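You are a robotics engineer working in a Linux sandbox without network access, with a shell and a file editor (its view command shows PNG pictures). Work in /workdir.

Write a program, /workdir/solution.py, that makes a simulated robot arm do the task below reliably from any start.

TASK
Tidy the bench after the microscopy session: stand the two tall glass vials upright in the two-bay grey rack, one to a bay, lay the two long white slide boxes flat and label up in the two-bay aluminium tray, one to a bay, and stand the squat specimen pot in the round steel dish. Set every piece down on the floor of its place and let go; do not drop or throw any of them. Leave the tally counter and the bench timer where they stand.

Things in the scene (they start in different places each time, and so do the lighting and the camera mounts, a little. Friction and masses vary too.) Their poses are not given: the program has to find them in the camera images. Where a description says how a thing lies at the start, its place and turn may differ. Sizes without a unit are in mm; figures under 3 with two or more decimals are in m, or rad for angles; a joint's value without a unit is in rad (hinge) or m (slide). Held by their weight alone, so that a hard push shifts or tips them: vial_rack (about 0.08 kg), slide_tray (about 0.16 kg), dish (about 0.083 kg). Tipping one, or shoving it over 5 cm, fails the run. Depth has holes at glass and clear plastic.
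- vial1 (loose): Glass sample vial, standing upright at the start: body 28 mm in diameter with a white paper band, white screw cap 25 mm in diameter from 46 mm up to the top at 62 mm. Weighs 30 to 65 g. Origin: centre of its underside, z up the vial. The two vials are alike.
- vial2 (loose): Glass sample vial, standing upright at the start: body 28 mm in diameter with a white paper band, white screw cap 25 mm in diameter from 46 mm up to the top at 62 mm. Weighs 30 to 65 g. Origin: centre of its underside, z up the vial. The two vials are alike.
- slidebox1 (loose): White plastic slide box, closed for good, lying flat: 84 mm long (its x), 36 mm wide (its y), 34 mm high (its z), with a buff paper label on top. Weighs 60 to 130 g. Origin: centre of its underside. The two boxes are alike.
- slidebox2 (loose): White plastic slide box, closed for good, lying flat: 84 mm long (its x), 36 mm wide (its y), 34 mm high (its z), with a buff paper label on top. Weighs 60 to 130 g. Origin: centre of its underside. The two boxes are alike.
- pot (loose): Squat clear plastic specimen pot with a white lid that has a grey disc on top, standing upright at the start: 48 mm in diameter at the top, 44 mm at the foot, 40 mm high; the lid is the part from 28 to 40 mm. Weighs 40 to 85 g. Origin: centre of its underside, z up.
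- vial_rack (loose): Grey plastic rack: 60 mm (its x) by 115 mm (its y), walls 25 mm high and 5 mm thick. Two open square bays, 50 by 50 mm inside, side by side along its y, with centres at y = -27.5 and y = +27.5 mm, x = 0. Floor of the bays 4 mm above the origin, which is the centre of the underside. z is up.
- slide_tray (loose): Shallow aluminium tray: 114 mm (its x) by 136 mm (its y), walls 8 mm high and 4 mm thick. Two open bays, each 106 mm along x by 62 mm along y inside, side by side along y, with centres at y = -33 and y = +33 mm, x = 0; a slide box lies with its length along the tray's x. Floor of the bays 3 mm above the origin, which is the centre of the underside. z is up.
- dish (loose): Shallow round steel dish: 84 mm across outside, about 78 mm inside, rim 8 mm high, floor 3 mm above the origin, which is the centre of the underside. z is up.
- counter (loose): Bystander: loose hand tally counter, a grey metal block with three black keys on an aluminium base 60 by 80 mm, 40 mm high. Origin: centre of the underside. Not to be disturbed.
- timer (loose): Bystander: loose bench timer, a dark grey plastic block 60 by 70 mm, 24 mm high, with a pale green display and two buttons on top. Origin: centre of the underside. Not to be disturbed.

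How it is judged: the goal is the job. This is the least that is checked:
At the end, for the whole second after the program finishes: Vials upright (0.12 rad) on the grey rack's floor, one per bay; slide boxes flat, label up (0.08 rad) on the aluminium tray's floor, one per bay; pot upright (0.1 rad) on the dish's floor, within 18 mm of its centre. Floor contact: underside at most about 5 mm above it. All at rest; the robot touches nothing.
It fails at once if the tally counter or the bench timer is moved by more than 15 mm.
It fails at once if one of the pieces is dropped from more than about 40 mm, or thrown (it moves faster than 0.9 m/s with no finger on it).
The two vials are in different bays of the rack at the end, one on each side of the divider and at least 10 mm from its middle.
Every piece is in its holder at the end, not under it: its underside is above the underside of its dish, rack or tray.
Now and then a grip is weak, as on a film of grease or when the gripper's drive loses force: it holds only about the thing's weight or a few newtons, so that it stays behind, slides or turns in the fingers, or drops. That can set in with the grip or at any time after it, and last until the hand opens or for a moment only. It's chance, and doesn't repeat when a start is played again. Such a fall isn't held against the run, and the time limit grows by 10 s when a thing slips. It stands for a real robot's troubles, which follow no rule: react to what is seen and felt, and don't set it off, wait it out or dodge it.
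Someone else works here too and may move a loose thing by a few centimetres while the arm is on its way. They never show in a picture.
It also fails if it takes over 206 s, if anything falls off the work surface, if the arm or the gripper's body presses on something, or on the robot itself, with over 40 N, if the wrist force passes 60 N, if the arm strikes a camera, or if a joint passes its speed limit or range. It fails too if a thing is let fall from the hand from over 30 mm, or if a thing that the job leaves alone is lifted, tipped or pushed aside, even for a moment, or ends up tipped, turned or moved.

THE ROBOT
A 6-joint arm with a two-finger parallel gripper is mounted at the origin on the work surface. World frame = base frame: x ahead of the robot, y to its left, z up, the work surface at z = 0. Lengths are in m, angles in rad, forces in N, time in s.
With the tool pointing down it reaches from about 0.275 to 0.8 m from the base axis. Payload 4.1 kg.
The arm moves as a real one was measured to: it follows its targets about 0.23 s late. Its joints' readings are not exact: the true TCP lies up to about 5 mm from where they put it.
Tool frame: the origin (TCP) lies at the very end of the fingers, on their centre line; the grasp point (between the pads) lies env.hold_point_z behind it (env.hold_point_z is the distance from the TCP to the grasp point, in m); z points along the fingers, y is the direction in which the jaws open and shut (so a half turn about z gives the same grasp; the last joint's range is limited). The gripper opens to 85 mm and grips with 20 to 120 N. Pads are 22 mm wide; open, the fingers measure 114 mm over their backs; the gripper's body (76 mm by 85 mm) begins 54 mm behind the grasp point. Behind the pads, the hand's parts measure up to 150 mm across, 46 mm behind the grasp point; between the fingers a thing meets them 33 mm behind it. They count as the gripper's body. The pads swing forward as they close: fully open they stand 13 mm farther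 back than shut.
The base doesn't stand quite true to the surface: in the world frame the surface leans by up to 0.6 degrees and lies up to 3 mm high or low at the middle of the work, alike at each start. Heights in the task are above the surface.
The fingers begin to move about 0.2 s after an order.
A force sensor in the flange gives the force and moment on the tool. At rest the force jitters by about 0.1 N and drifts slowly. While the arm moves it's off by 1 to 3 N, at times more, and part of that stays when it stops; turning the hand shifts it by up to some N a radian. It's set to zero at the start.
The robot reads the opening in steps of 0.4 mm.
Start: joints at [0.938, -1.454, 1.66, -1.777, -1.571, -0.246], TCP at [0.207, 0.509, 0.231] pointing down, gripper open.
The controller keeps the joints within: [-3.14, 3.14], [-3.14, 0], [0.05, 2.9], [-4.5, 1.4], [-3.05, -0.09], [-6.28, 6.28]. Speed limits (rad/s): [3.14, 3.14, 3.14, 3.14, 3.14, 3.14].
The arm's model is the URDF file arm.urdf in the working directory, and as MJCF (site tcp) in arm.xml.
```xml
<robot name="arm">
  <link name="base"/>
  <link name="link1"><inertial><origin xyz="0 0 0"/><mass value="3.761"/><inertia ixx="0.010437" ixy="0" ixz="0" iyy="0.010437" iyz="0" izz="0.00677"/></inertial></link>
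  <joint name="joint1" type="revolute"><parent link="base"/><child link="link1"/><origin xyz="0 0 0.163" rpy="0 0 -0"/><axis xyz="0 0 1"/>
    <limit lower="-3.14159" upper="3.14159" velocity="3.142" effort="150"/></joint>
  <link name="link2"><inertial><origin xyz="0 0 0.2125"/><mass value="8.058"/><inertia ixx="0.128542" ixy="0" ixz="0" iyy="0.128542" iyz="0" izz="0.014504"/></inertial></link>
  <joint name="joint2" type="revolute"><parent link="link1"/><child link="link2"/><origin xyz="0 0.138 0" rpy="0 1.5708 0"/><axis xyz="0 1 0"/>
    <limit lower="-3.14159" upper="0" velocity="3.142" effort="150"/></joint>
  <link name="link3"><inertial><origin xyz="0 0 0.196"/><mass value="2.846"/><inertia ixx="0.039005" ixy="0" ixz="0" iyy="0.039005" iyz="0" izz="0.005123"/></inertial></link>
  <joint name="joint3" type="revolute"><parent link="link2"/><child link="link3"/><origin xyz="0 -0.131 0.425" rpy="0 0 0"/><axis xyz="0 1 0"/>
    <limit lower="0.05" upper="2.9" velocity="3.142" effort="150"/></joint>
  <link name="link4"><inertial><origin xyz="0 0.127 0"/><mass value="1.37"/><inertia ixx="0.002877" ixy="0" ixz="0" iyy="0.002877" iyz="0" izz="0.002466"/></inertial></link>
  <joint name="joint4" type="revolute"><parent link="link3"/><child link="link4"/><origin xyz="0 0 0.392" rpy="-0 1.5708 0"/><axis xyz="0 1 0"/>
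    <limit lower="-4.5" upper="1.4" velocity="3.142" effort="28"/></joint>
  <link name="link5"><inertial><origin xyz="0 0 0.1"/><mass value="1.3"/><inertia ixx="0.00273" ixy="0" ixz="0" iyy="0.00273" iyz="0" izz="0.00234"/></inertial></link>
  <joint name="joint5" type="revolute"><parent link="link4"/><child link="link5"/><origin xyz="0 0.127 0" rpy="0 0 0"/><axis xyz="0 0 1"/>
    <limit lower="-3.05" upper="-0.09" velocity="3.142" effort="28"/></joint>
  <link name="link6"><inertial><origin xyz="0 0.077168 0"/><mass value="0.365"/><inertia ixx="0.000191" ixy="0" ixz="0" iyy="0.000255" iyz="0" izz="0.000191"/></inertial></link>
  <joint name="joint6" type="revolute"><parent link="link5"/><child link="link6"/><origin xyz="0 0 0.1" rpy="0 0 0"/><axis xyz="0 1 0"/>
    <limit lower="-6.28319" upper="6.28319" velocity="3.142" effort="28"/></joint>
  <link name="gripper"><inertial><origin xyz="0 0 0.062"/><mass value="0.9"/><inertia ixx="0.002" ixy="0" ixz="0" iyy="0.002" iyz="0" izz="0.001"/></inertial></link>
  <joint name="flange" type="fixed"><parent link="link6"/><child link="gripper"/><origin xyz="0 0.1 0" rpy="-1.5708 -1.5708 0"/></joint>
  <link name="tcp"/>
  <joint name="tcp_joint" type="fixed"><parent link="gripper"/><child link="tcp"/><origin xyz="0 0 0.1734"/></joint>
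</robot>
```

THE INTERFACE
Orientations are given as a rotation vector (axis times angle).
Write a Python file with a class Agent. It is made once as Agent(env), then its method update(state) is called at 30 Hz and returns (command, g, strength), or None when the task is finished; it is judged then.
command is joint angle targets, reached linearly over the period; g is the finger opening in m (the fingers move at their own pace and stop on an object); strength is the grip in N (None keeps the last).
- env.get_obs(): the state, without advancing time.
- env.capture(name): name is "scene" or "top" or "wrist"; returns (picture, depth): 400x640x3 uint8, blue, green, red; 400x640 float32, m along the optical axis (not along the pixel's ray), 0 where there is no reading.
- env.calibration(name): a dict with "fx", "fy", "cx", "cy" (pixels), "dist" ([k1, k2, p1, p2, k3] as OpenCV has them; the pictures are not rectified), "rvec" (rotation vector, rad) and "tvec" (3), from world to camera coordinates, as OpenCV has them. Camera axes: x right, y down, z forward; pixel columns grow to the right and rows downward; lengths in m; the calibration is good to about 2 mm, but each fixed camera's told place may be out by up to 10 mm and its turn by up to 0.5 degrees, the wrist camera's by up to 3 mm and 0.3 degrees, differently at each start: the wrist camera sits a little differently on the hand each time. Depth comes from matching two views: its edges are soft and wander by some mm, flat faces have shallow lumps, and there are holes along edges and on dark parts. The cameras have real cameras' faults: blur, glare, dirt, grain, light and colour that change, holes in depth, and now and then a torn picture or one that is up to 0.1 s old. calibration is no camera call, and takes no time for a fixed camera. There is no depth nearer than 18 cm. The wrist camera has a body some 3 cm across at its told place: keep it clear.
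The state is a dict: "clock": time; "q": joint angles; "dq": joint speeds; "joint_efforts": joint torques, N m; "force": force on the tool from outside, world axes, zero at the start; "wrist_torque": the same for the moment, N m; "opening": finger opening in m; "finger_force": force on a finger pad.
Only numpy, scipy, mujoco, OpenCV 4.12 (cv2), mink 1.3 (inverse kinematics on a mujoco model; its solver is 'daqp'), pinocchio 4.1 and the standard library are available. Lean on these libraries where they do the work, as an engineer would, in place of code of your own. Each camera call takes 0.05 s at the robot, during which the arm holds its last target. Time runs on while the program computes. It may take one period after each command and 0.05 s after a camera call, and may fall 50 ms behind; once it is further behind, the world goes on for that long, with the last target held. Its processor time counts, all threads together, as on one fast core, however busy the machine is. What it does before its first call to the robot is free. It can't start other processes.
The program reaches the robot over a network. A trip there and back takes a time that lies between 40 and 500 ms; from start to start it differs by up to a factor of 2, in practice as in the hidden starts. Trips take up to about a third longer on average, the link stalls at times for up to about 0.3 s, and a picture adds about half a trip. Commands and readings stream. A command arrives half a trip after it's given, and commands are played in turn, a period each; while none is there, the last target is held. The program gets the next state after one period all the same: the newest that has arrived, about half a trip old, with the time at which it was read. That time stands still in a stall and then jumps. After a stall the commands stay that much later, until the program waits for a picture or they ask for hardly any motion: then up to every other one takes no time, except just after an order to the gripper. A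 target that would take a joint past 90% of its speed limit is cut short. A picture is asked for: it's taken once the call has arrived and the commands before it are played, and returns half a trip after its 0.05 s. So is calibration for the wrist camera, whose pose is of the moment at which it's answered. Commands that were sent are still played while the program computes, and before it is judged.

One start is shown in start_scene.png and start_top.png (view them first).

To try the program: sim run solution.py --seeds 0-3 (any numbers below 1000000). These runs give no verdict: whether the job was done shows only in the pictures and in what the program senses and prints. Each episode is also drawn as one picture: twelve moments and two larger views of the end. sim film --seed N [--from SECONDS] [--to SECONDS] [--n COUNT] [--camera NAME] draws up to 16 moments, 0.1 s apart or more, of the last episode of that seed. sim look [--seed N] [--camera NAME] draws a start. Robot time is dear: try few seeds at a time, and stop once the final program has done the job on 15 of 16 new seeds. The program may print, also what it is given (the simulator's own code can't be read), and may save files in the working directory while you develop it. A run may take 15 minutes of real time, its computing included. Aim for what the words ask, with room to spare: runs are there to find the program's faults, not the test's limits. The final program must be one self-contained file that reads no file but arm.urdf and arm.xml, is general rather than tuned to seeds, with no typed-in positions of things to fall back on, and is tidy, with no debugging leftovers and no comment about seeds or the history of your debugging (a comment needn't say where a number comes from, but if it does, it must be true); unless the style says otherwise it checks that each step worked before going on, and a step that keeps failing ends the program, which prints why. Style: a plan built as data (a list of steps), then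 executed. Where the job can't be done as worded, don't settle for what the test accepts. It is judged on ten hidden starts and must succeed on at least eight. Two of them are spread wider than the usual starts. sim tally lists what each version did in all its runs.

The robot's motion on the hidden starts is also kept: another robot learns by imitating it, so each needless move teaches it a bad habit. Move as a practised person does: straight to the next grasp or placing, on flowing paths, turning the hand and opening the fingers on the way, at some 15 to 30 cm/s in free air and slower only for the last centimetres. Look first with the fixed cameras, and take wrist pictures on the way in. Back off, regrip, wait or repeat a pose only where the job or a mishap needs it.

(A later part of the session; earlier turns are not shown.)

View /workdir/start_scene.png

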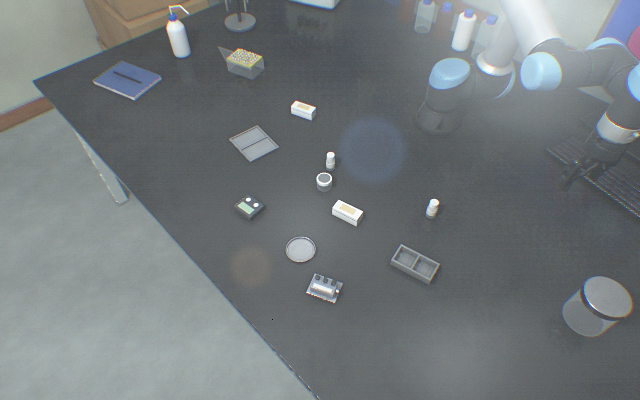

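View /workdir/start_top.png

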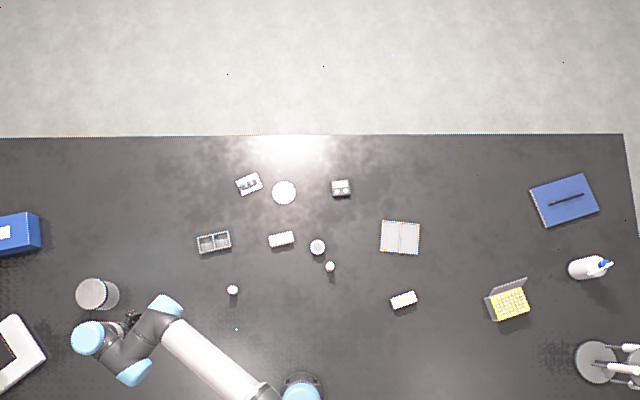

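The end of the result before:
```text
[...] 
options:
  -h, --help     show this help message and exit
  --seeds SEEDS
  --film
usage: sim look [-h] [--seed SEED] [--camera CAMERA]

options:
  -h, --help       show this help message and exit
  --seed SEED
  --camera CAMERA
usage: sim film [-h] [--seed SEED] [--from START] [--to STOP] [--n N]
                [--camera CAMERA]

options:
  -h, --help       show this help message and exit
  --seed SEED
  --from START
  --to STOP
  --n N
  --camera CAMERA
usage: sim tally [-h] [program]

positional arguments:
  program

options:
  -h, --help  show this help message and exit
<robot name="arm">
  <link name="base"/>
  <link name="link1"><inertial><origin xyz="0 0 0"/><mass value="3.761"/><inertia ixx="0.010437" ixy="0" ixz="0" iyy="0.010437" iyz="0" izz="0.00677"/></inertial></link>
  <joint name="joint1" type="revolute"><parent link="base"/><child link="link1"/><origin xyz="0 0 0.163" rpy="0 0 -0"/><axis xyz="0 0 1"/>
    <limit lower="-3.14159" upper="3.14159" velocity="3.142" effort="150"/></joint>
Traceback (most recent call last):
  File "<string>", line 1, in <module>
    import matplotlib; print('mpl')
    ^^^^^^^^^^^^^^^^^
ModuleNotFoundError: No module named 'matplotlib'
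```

```bash
cd /workdir; mkdir -p data; cat > probe.py <<'E'
import numpy as np, pickle, time, os
class Agent:
    def __init__(s, env):
        s.env=env; s.d={}
        print([a for a in dir(env) if not a.startswith('_')], env.hold_point_z)
        o=env.get_obs(); print(o)
        for n in ['top','scene','wrist']:
            s.d[n]=[]
            for k in range(3 if n!='wrist' else 1):
                im,dp=env.capture(n); s.d[n].append((im,dp)); print(n, env.get_obs()['clock'])
            s.d[n+'_cal']=env.calibration(n); print(s.d[n+'_cal'])
        s.d['obs']=env.get_obs()
        k=0
        while os.path.exists(f'data/p{k}.pkl'): k+=1
        pickle.dump(s.d,open(f'data/p{k}.pkl','wb'))
    def update(s,st): return None
E
sim run probe.py --seeds 0; ls data pics
```

```text
seed 0: ran (3.78 s)
  peaks (forces smoothed over 0.04 s; joint_speed as a share of its limit): {'wrist_N': 0.02, 'joint_speed': 0.0}
  printed:
    ['IKError', 'calibration', 'capture', 'get_obs', 'hold_point_z'] 0.0187
    {'clock': 0.0, 'q': array([ 0.937896, -1.4535  ,  1.660008, -1.777296, -1.5708  , -0.24612 ]), 'dq': array([ 0.0016878 , -0.00106997, -0.00379684, -0.00117221, -0.00366676,
            0.00010485]), 'joint_efforts': array([ 4.81187535e-02, -2.81548803e+01, -2.26047172e+01, -2.52589500e+00,
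           -1.91955956e-02,  1.58957166e-02]), 'force': array([0., 0., 0.]), 'wrist_torque': array([-4.52563967e-05, -6.36771960e-04,  3.85189981e-04]), 'finger_force': 0.0, 'opening': 0.085555}
    top 0.2333
    top 0.5583
    top 0.8917
    {'fx': 471.7, 'fy': 471.7, 'cx': 305.7, 'cy': 223.39999999999998, 'dist': array([-0.0166,  0.    ,  0.    ,  0.    ,  0.    ]), 'rvec': array([ 2.08650811, -2.13659216,  0.20788645]), 'tvec': array([-1.29038191e-04,  5.85109885e-01,  1.61616874e+00])}
    scene 1.2083
    scene 1.55
    scene 1.8833
    {'fx': 428.95, 'fy': 428.95, 'cx': 320.86, 'cy': 199.125, 'dist': array([0., 0., 0., 0., 0.]), 'rvec': array([ 1.04028423,  2.54783189, -0.85933297]), 'tvec': array([ 0.40145467, -0.29802501,  1.54591053])}
    wrist 2.2083
    {'fx': 363.56666666666666, 'fy': 364.07777777777784, 'cx': 319.5, 'cy': 199.5, 'dist': array([-0.03683,  0.055  ,  0.     ,  0.     ,  0.     ]), 'rvec': array([-2.78336279,  0.54610975,  0.08542292]), 'tvec': array([0.02210312, 0.48489976, 0.54767467])}
1 run
data:
p0.pkl

pics:
```

```bash
cd /workdir; cat > v.py <<'E'
import numpy as np, pickle, cv2, sys
from scipy.spatial.transform import Rotation as Rot
def cloud(dp,c):
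    K=np.array([[c['fx'],0,c['cx']],[0,c['fy'],c['cy']],[0,0,1]])
    u,v=np.meshgrid(np.arange(640.),np.arange(400.))
    n=cv2.undistortPoints(np.stack([u,v],-1).reshape(-1,1,2),K,np.array(c['dist'])).reshape(400,640,2)
    P=np.dstack([n*dp[...,None],dp]); R=Rot.from_rotvec(c['rvec']).as_matrix()
    return (P-c['tvec'])@R
def hcol(z,valid,lo=-.02,hi=.08):
    h=cv2.applyColorMap(np.clip((z-lo)/(hi-lo)*255,0,255).astype(np.uint8),cv2.COLORMAP_TURBO); h[~valid]=0; return h
if __name__=='__main__':
    d=pickle.load(open(sys.argv[1],'rb'))
    rows=[]
    for n,(x0,y0) in [('top',(160,140)),('scene',(190,90))]:
        c=d[n+'_cal']; R=Rot.from_rotvec(c['rvec']).as_matrix(); print(n,-R.T@c['tvec'],R)
        im,dp=d[n][0]; P=cloud(dp,c)
        h=hcol(P[...,2],dp>0)
        rows.append(np.hstack([cv2.resize(a[y0:y0+220,x0:x0+300],None,fx=3,fy=3,interpolation=cv2.INTER_CUBIC if a is im else cv2.INTER_NEAREST) for a in (im,h)]))
    cv2.imwrite('a.png',np.vstack(rows))
    im,dp=d['wrist'][0];c=d['wrist_cal'];P=cloud(dp,c);R=Rot.from_rotvec(c['rvec']).as_matrix(); print(-R.T@c['tvec'],R)
    cv2.imwrite('b.png',np.hstack([im,hcol(P[...,2],dp>0)]))
    import mujoco
    m=mujoco.MjModel.from_xml_path('arm.xml');dd=mujoco.MjData(m);dd.qpos[:]=d['obs']['q'];mujoco.mj_kinematics(m,dd)
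    Rt=dd.site_xmat[0].reshape(3,3);pt=dd.site_xpos[0];print(pt,Rt);print(Rt.T@(-R.T@c['tvec']-pt),Rt.T@R.T)
E
python v.py data/p0.pkl
```

View /workdir/a.png

View /workdir/b.png

```text
top [ 0.24729499 -0.02100178  1.70081131] [[-0.02280442 -0.99969986 -0.0089528 ]
 [-0.97922335  0.02414044 -0.20134265]
 [ 0.20149835  0.00417529 -0.97947996]]
scene [1.12576642 0.54553959 1.03675487] [[-0.71070559  0.7033421   0.01440346]
 [ 0.55094148  0.56920754 -0.61030014]
 [-0.43744834 -0.42580826 -0.79203931]]
[0.21717228 0.59047758 0.37381319] [[ 9.25854437e-01 -3.77880336e-01 -1.15482366e-04]
 [-3.59865690e-01 -8.81809436e-01  3.04809454e-01]
 [-1.15283332e-01 -2.82167627e-01 -9.52413347e-01]]
[0.20745556 0.50935475 0.23130534] [[ 3.77216256e-01  9.26125205e-01  1.38668925e-05]
 [ 9.26125205e-01 -3.77216256e-01 -1.36177075e-05]
 [-7.38088489e-06  1.79792993e-05 -1.00000000e+00]]
[ 0.07879415 -0.02159939 -0.14250882] [[-7.17158444e-04 -9.52415383e-01 -3.04802269e-01]
 [ 9.99999734e-01 -6.42351852e-04 -3.45707621e-04]
 [ 1.33466954e-04 -3.04802436e-01  9.52415591e-01]]
```

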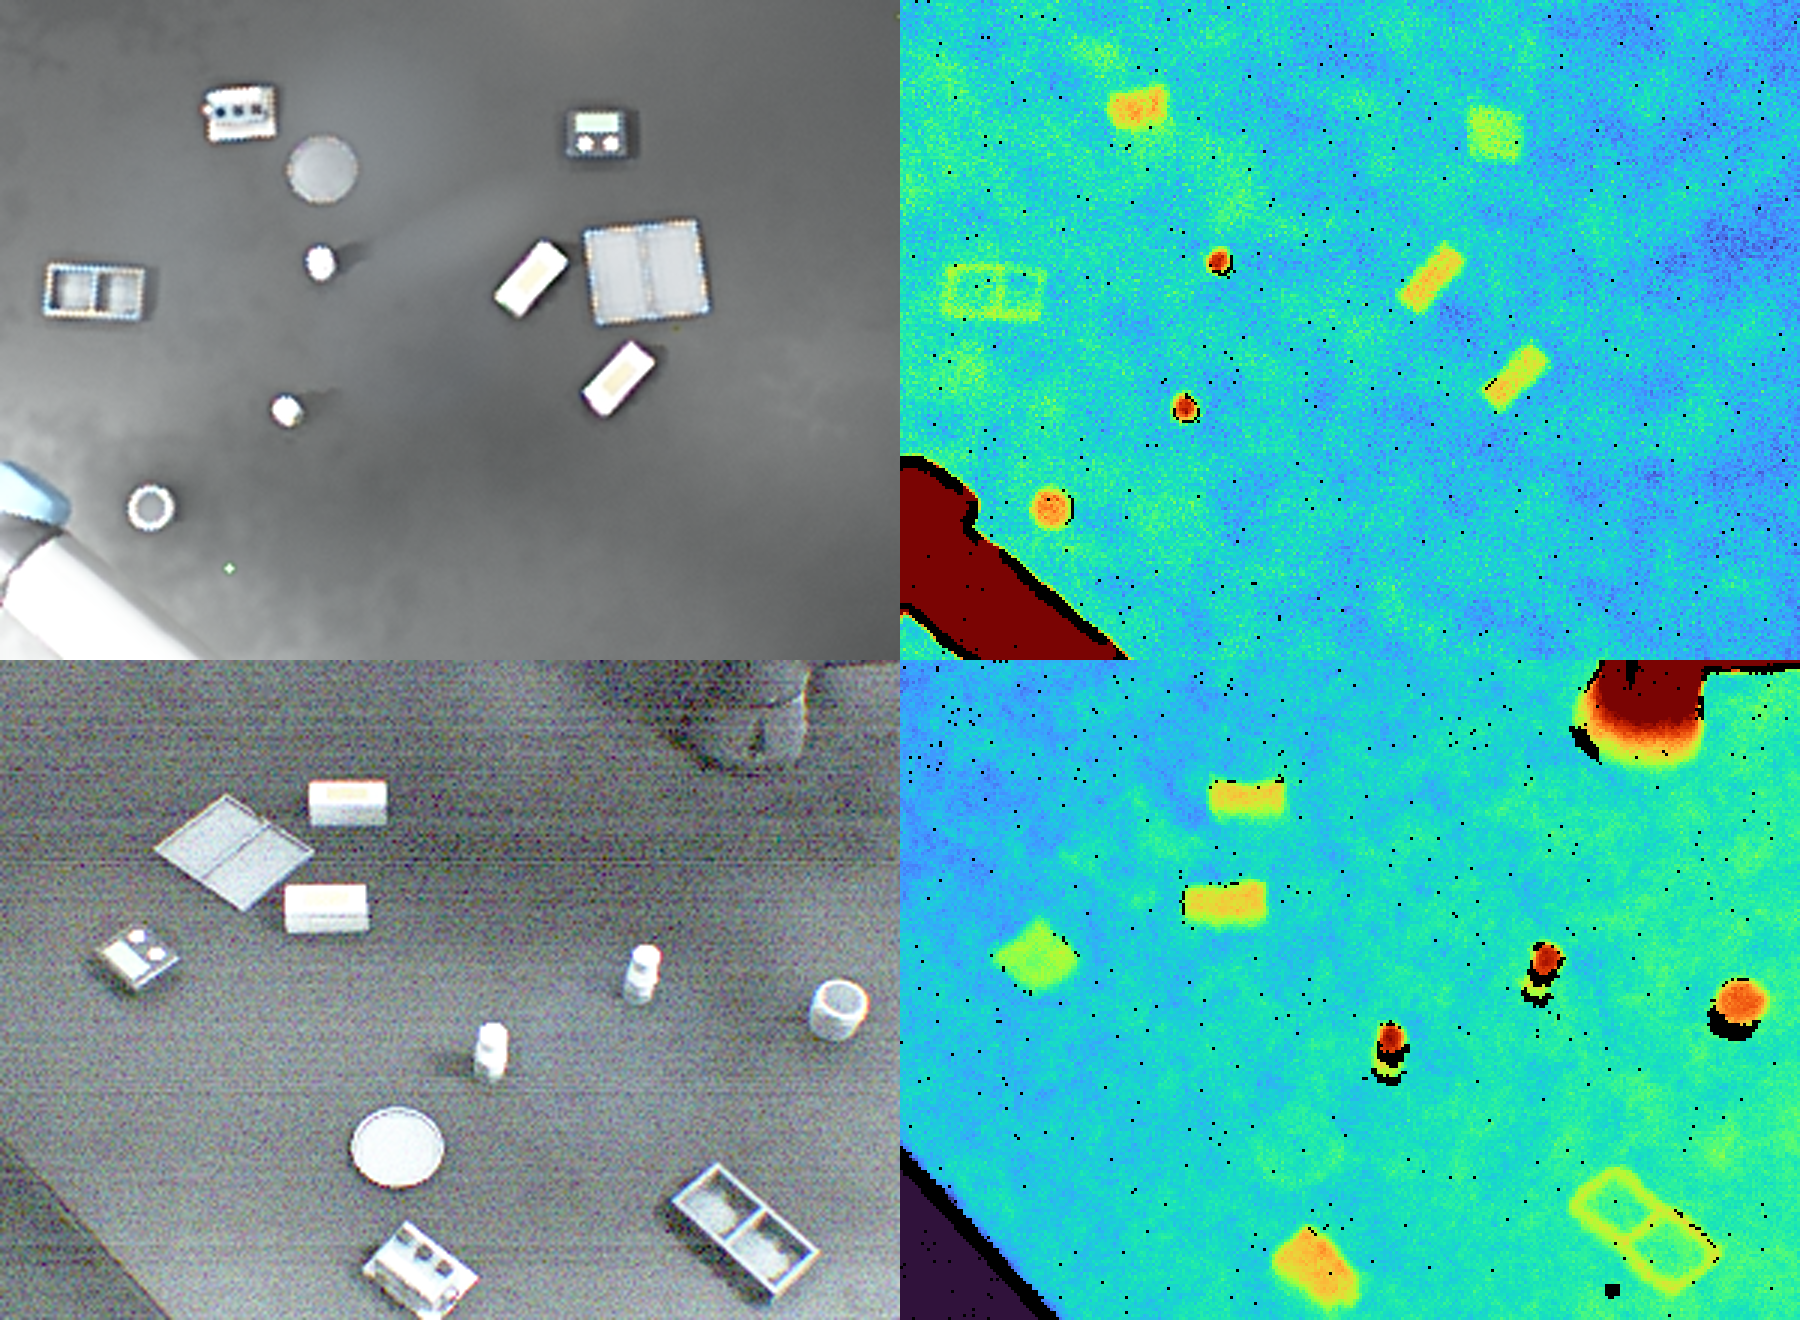

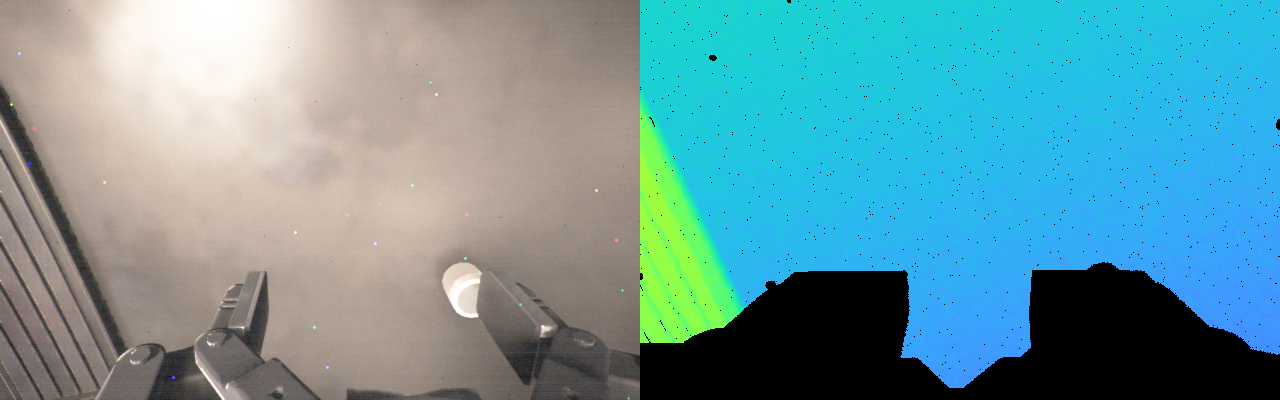

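```bash
cd /workdir; sed -i 's/; print(n, env.get_obs()\[.clock.\])//; s/; print(s.d\[n+._cal.\])//; s/; print(o)//; s/^        print(\[a.*//; s/range(3 if/range(2 if/' probe.py; time sim run probe.py --seeds 1-11 | grep seed; ls data pics
cat > v2.py <<'E'
from v import *
import glob
for n,(x0,y0) in [('top',(110,120)),('scene',(150,60))]:
    T=[pickle.load(open(f'data/p{k}.pkl','rb'))[n][0][0][y0:y0+280,x0:x0+400] for k in range(12)]
    cv2.imwrite(n+'.png',cv2.resize(np.vstack([np.hstack(T[i:i+3]) for i in range(0,12,3)]),None,fx=1.5,fy=1.5,interpolation=cv2.INTER_CUBIC))
E
python v2.py
```

View /workdir/top.png

View /workdir/scene.png

```text
seed 1: ran (4.28 s)
seed 2: ran (3.02 s)
seed 3: ran (3.92 s)
seed 4: ran (3.32 s)
seed 5: ran (3.64 s)
seed 6: ran (3.22 s)
seed 7: ran (3.63 s)
seed 8: ran (3.87 s)
seed 9: ran (3.25 s)
seed 10: ran (3.09 s)
seed 11: ran (3.65 s)
data:
p0.pkl
p1.pkl
p10.pkl
p11.pkl
p2.pkl
p3.pkl
p4.pkl
p5.pkl
p6.pkl
p7.pkl
p8.pkl
p9.pkl

pics:

real	0m18.741s
user	0m0.031s
sys	0m0.012s
```

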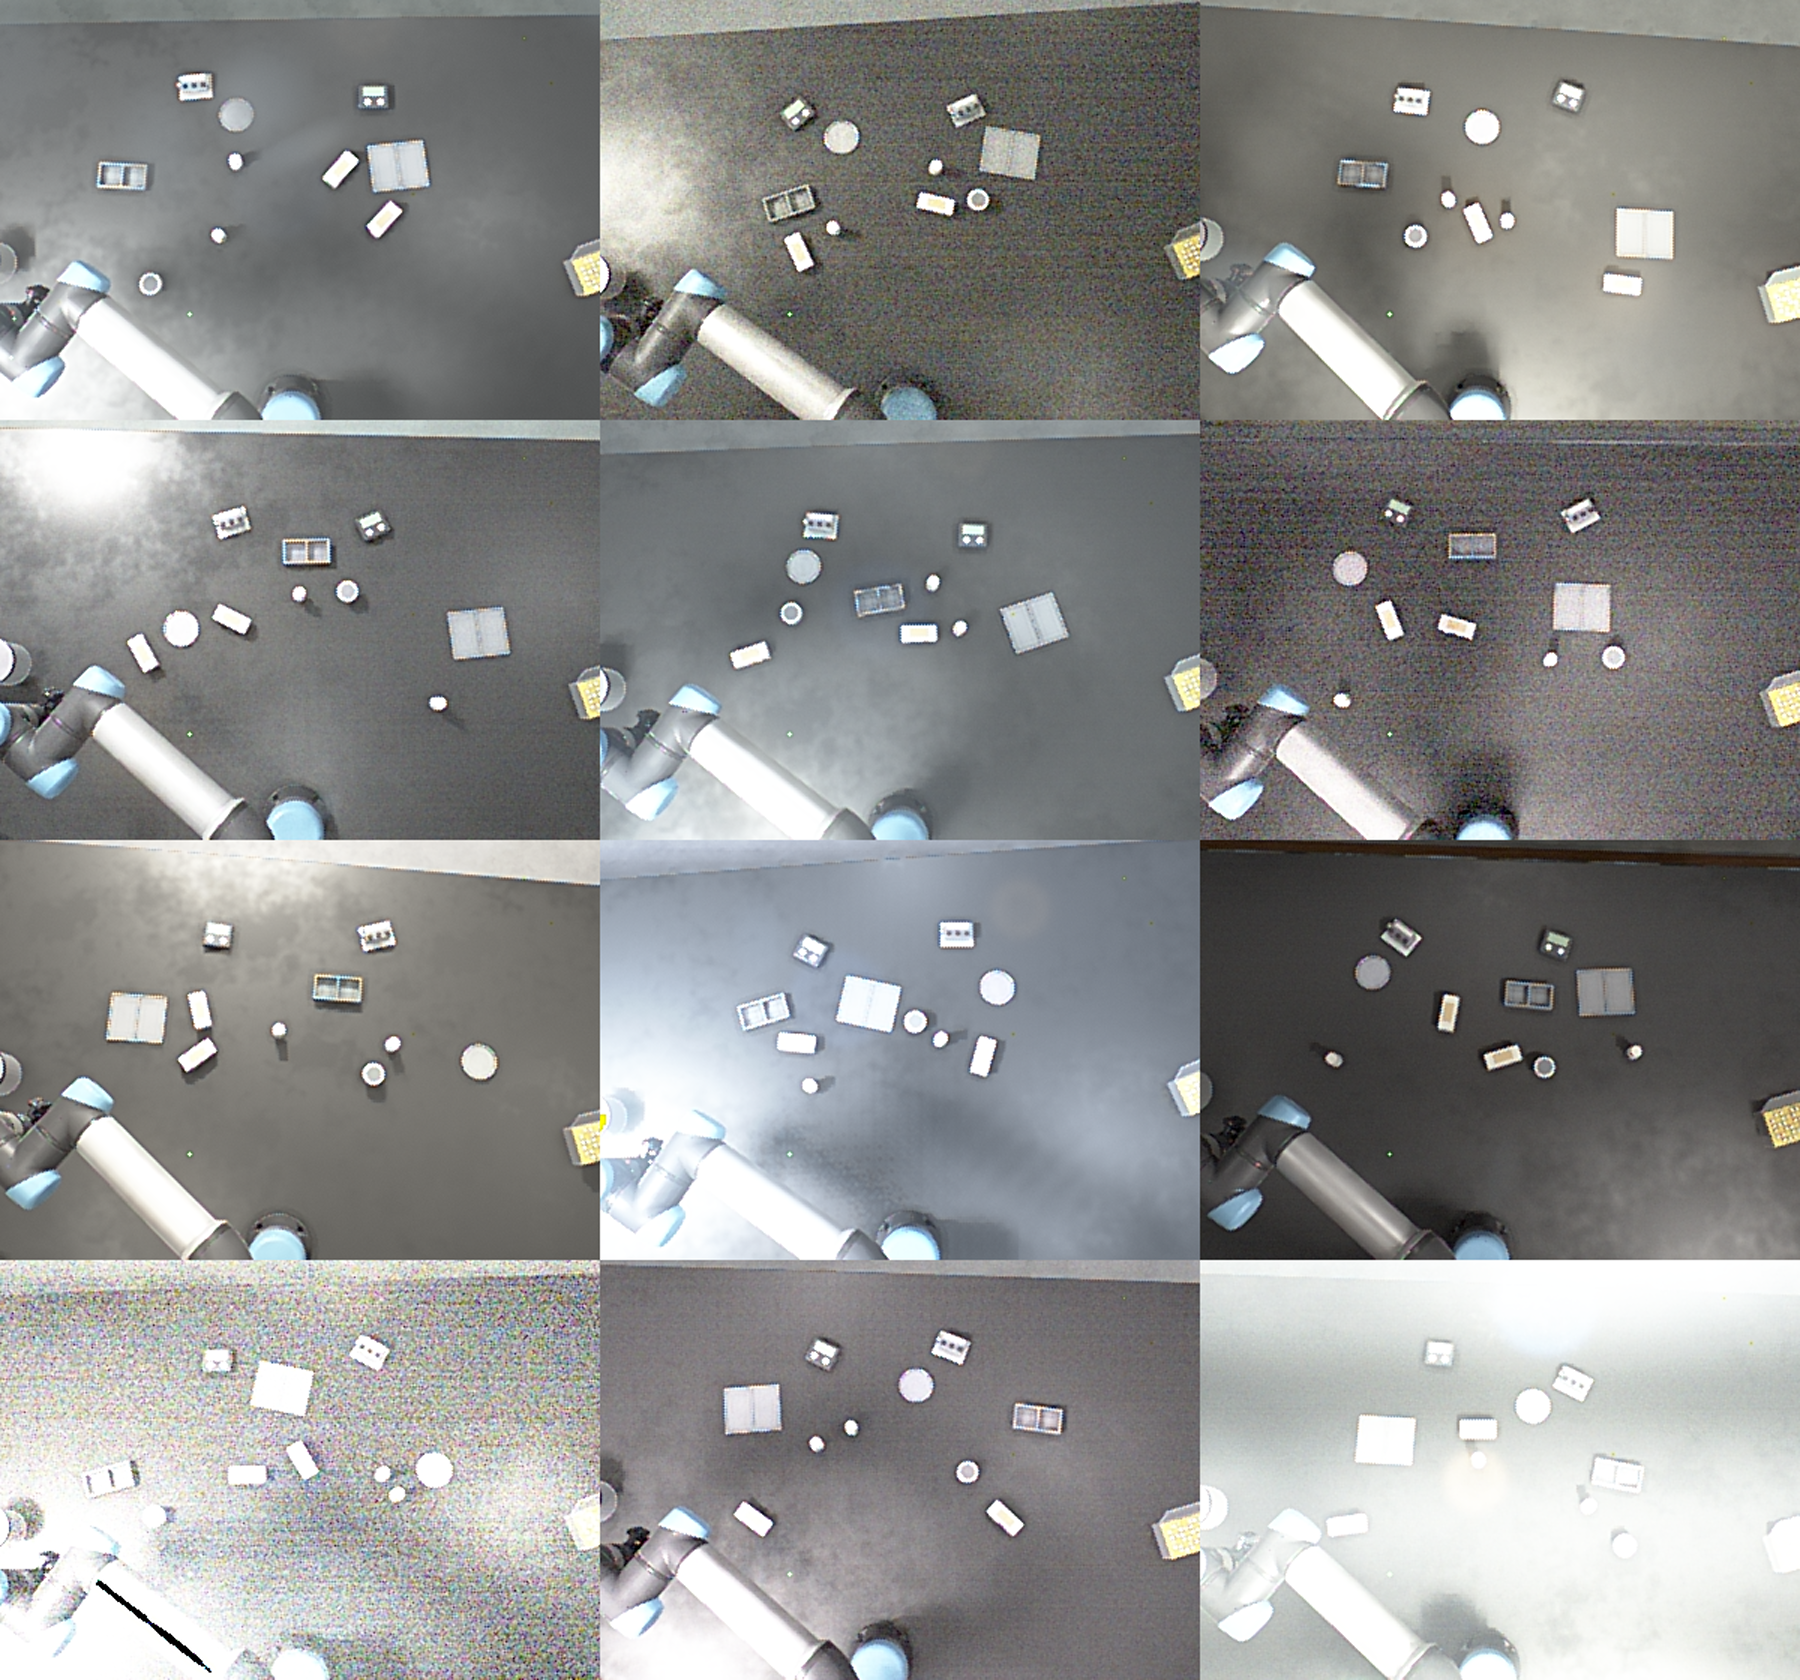

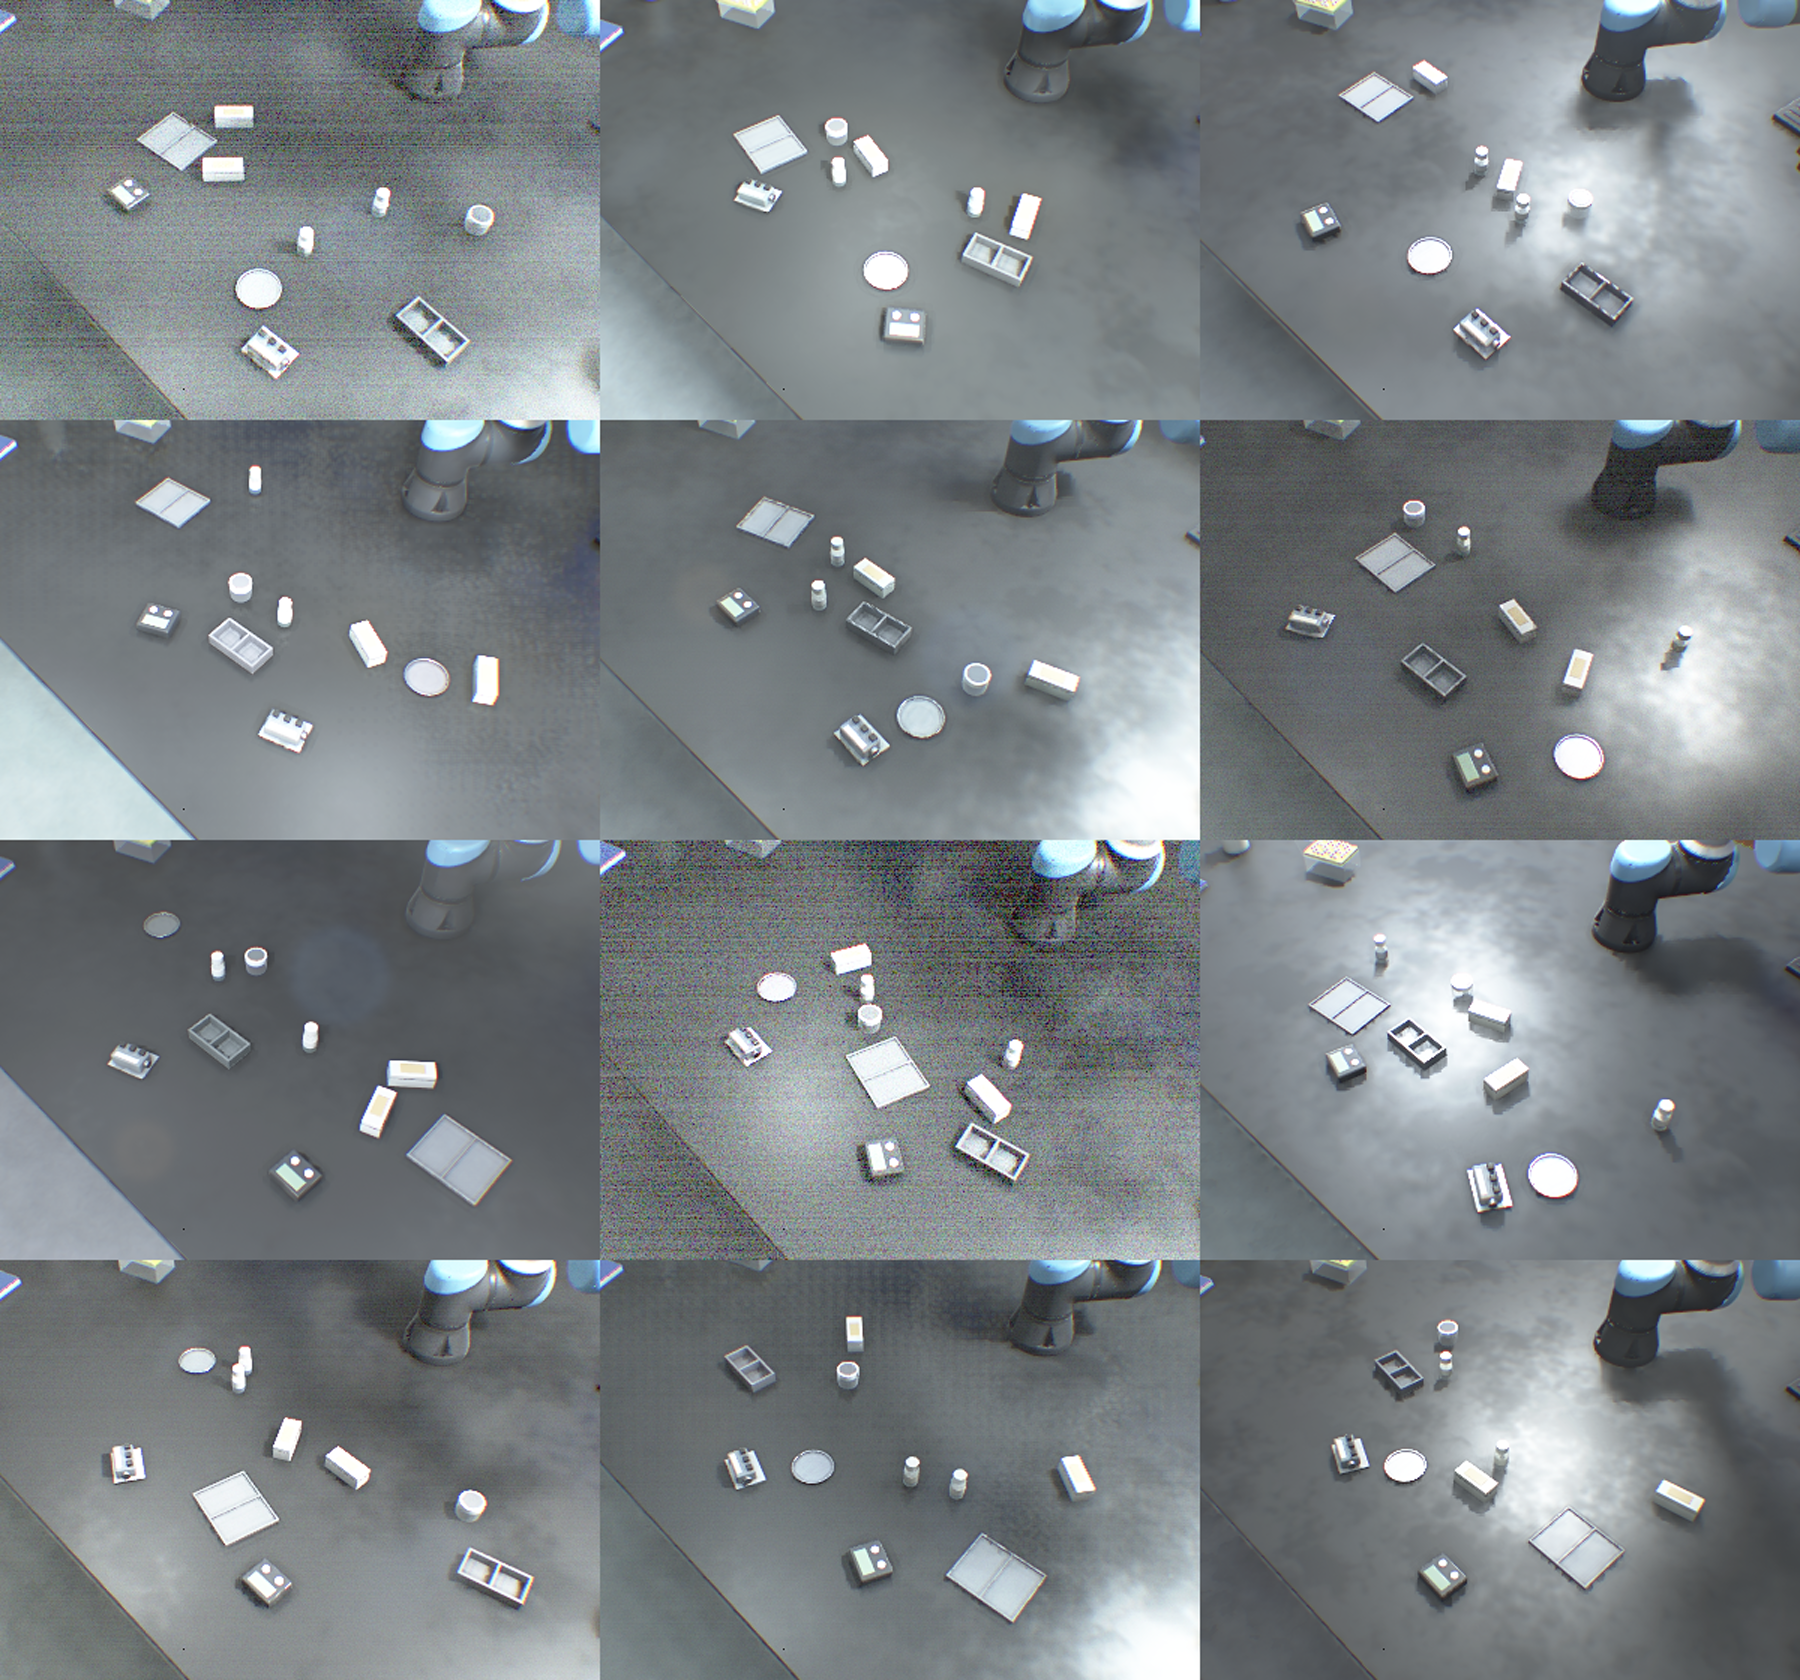

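```bash
cd /workdir; cat > v3.py <<'E'
from v import *
T=[]
for k in [0,2,5,7,9,11]:
    d=pickle.load(open(f'data/p{k}.pkl','rb')); row=[]
    for n in ['top','scene']:
        dp=d[n][0][1]; P=cloud(dp,d[n+'_cal'])[dp>0]
        m=(P[:,0]>.2)&(P[:,0]<.85)&(abs(P[:,1])<.6)&(abs(P[:,2])<.06); Q=P[m]
        A=np.c_[Q[:,:2]-[.5,0],np.ones(len(Q))]; w=np.ones(len(Q),bool)
        for i in range(5):
            c=np.linalg.lstsq(A[w],Q[w,2],rcond=None)[0]; r=Q[:,2]-A@c; w=abs(r)<2.5*1.48*np.median(abs(r))
        print(k,n,c.round(4),r[w].std().round(4))
        h=P[:,2]-np.c_[P[:,:2]-[.5,0],np.ones(len(P))]@c
        i=((.95-P[:,0])/.004).astype(int); j=((.8-P[:,1])/.004).astype(int); ok=(i>=0)&(i<230)&(j>=0)&(j<400)
        H=np.full((230,400),-1.); np.maximum.at(H,(i[ok],j[ok]),h[ok])
        row.append(hcol(H,H>-1,-.01,.07))
    T.append(np.hstack(row))
cv2.imwrite('a.png',cv2.resize(np.vstack([np.hstack(T[i:i+2]) for i in (0,2,4)]),None,fx=1.25,fy=1.25))
E
python v3.py
cat > v4.py <<'E'
from v import *
T=[]
for k in range(12):
    d=pickle.load(open(f'data/p{k}.pkl','rb'));im,dp=d['wrist'][0];T.append(im)
    P=cloud(dp,d['wrist_cal']);Q=P[(dp>0)][::7];Q=Q[Q[:,2]<.03]
    A=np.c_[Q[:,:2]-[.2,.5],np.ones(len(Q))]; w=np.ones(len(Q),bool)
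    for i in range(8):
        c=np.linalg.lstsq(A[w],Q[w,2],rcond=None)[0]; r=Q[:,2]-A@c; w=abs(r)<2.5*1.48*np.median(abs(r))
    print(k,c.round(4),r[w].std().round(4),d['wrist_cal']['tvec'].round(4),d['obs']['q'].round(3))
cv2.imwrite('b.png',np.vstack([np.hstack(T[i:i+3]) for i in range(0,12,3)]))
E
python v4.py
```

View /workdir/a.png

View /workdir/b.png

```text
0 top [0.0003 0.0092 0.0089] 0.0048
0 scene [-0.0047  0.0125  0.0105] 0.0029
2 top [-0.0028  0.0075 -0.0072] 0.005
2 scene [-0.0034  0.0074  0.0098] 0.0028
5 top [ 0.0026 -0.0004  0.0069] 0.0049
5 scene [0.0047 0.0076 0.0011] 0.0028
7 top [ 0.0008  0.0071 -0.0072] 0.0049
7 scene [-0.0015  0.0033  0.0035] 0.0028
9 top [0.0049 0.0064 0.003 ] 0.005
9 scene [ 0.0033  0.0126 -0.0031] 0.0028
11 top [-0.0075  0.0063 -0.0056] 0.005
11 scene [-0.0027  0.0038 -0.0031] 0.0028
0 [0.0008 0.0206 0.005 ] 0.0008 [0.0221 0.4849 0.5477] [ 0.938 -1.454  1.66  -1.777 -1.571 -0.246]
1 [0.0074 0.0189 0.0043] 0.0008 [0.0221 0.4849 0.5477] [ 0.938 -1.453  1.66  -1.777 -1.571 -0.246]
2 [0.0035 0.0189 0.0028] 0.0008 [0.0221 0.4849 0.5477] [ 0.938 -1.454  1.66  -1.777 -1.571 -0.246]
3 [0.0025 0.0192 0.0054] 0.0008 [0.0221 0.4849 0.5477] [ 0.938 -1.454  1.66  -1.777 -1.571 -0.246]
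4 [0.0036 0.0192 0.005 ] 0.0008 [0.0221 0.4849 0.5477] [ 0.938 -1.453  1.66  -1.777 -1.571 -0.246]
5 [0.0031 0.019  0.0063] 0.0008 [0.0221 0.4849 0.5477] [ 0.938 -1.454  1.66  -1.777 -1.571 -0.246]
6 [0.0049 0.0166 0.0048] 0.0008 [0.0221 0.4849 0.5477] [ 0.938 -1.453  1.66  -1.777 -1.571 -0.246]
7 [0.0058 0.0197 0.004 ] 0.0008 [0.0221 0.4849 0.5477] [ 0.938 -1.454  1.66  -1.777 -1.571 -0.246]
8 [0.0075 0.0179 0.0058] 0.0008 [0.0221 0.4849 0.5477] [ 0.938 -1.454  1.66  -1.777 -1.571 -0.246]
9 [0.0073 0.0224 0.0069] 0.0008 [0.0221 0.4849 0.5477] [ 0.938 -1.454  1.66  -1.777 -1.571 -0.246]
10 [0.0027 0.0208 0.0029] 0.0008 [0.0221 0.4849 0.5477] [ 0.938 -1.454  1.66  -1.777 -1.571 -0.246]
11 [0.0088 0.0173 0.0029] 0.0008 [0.0221 0.4849 0.5477] [ 0.938 -1.453  1.66  -1.777 -1.571 -0.246]
```

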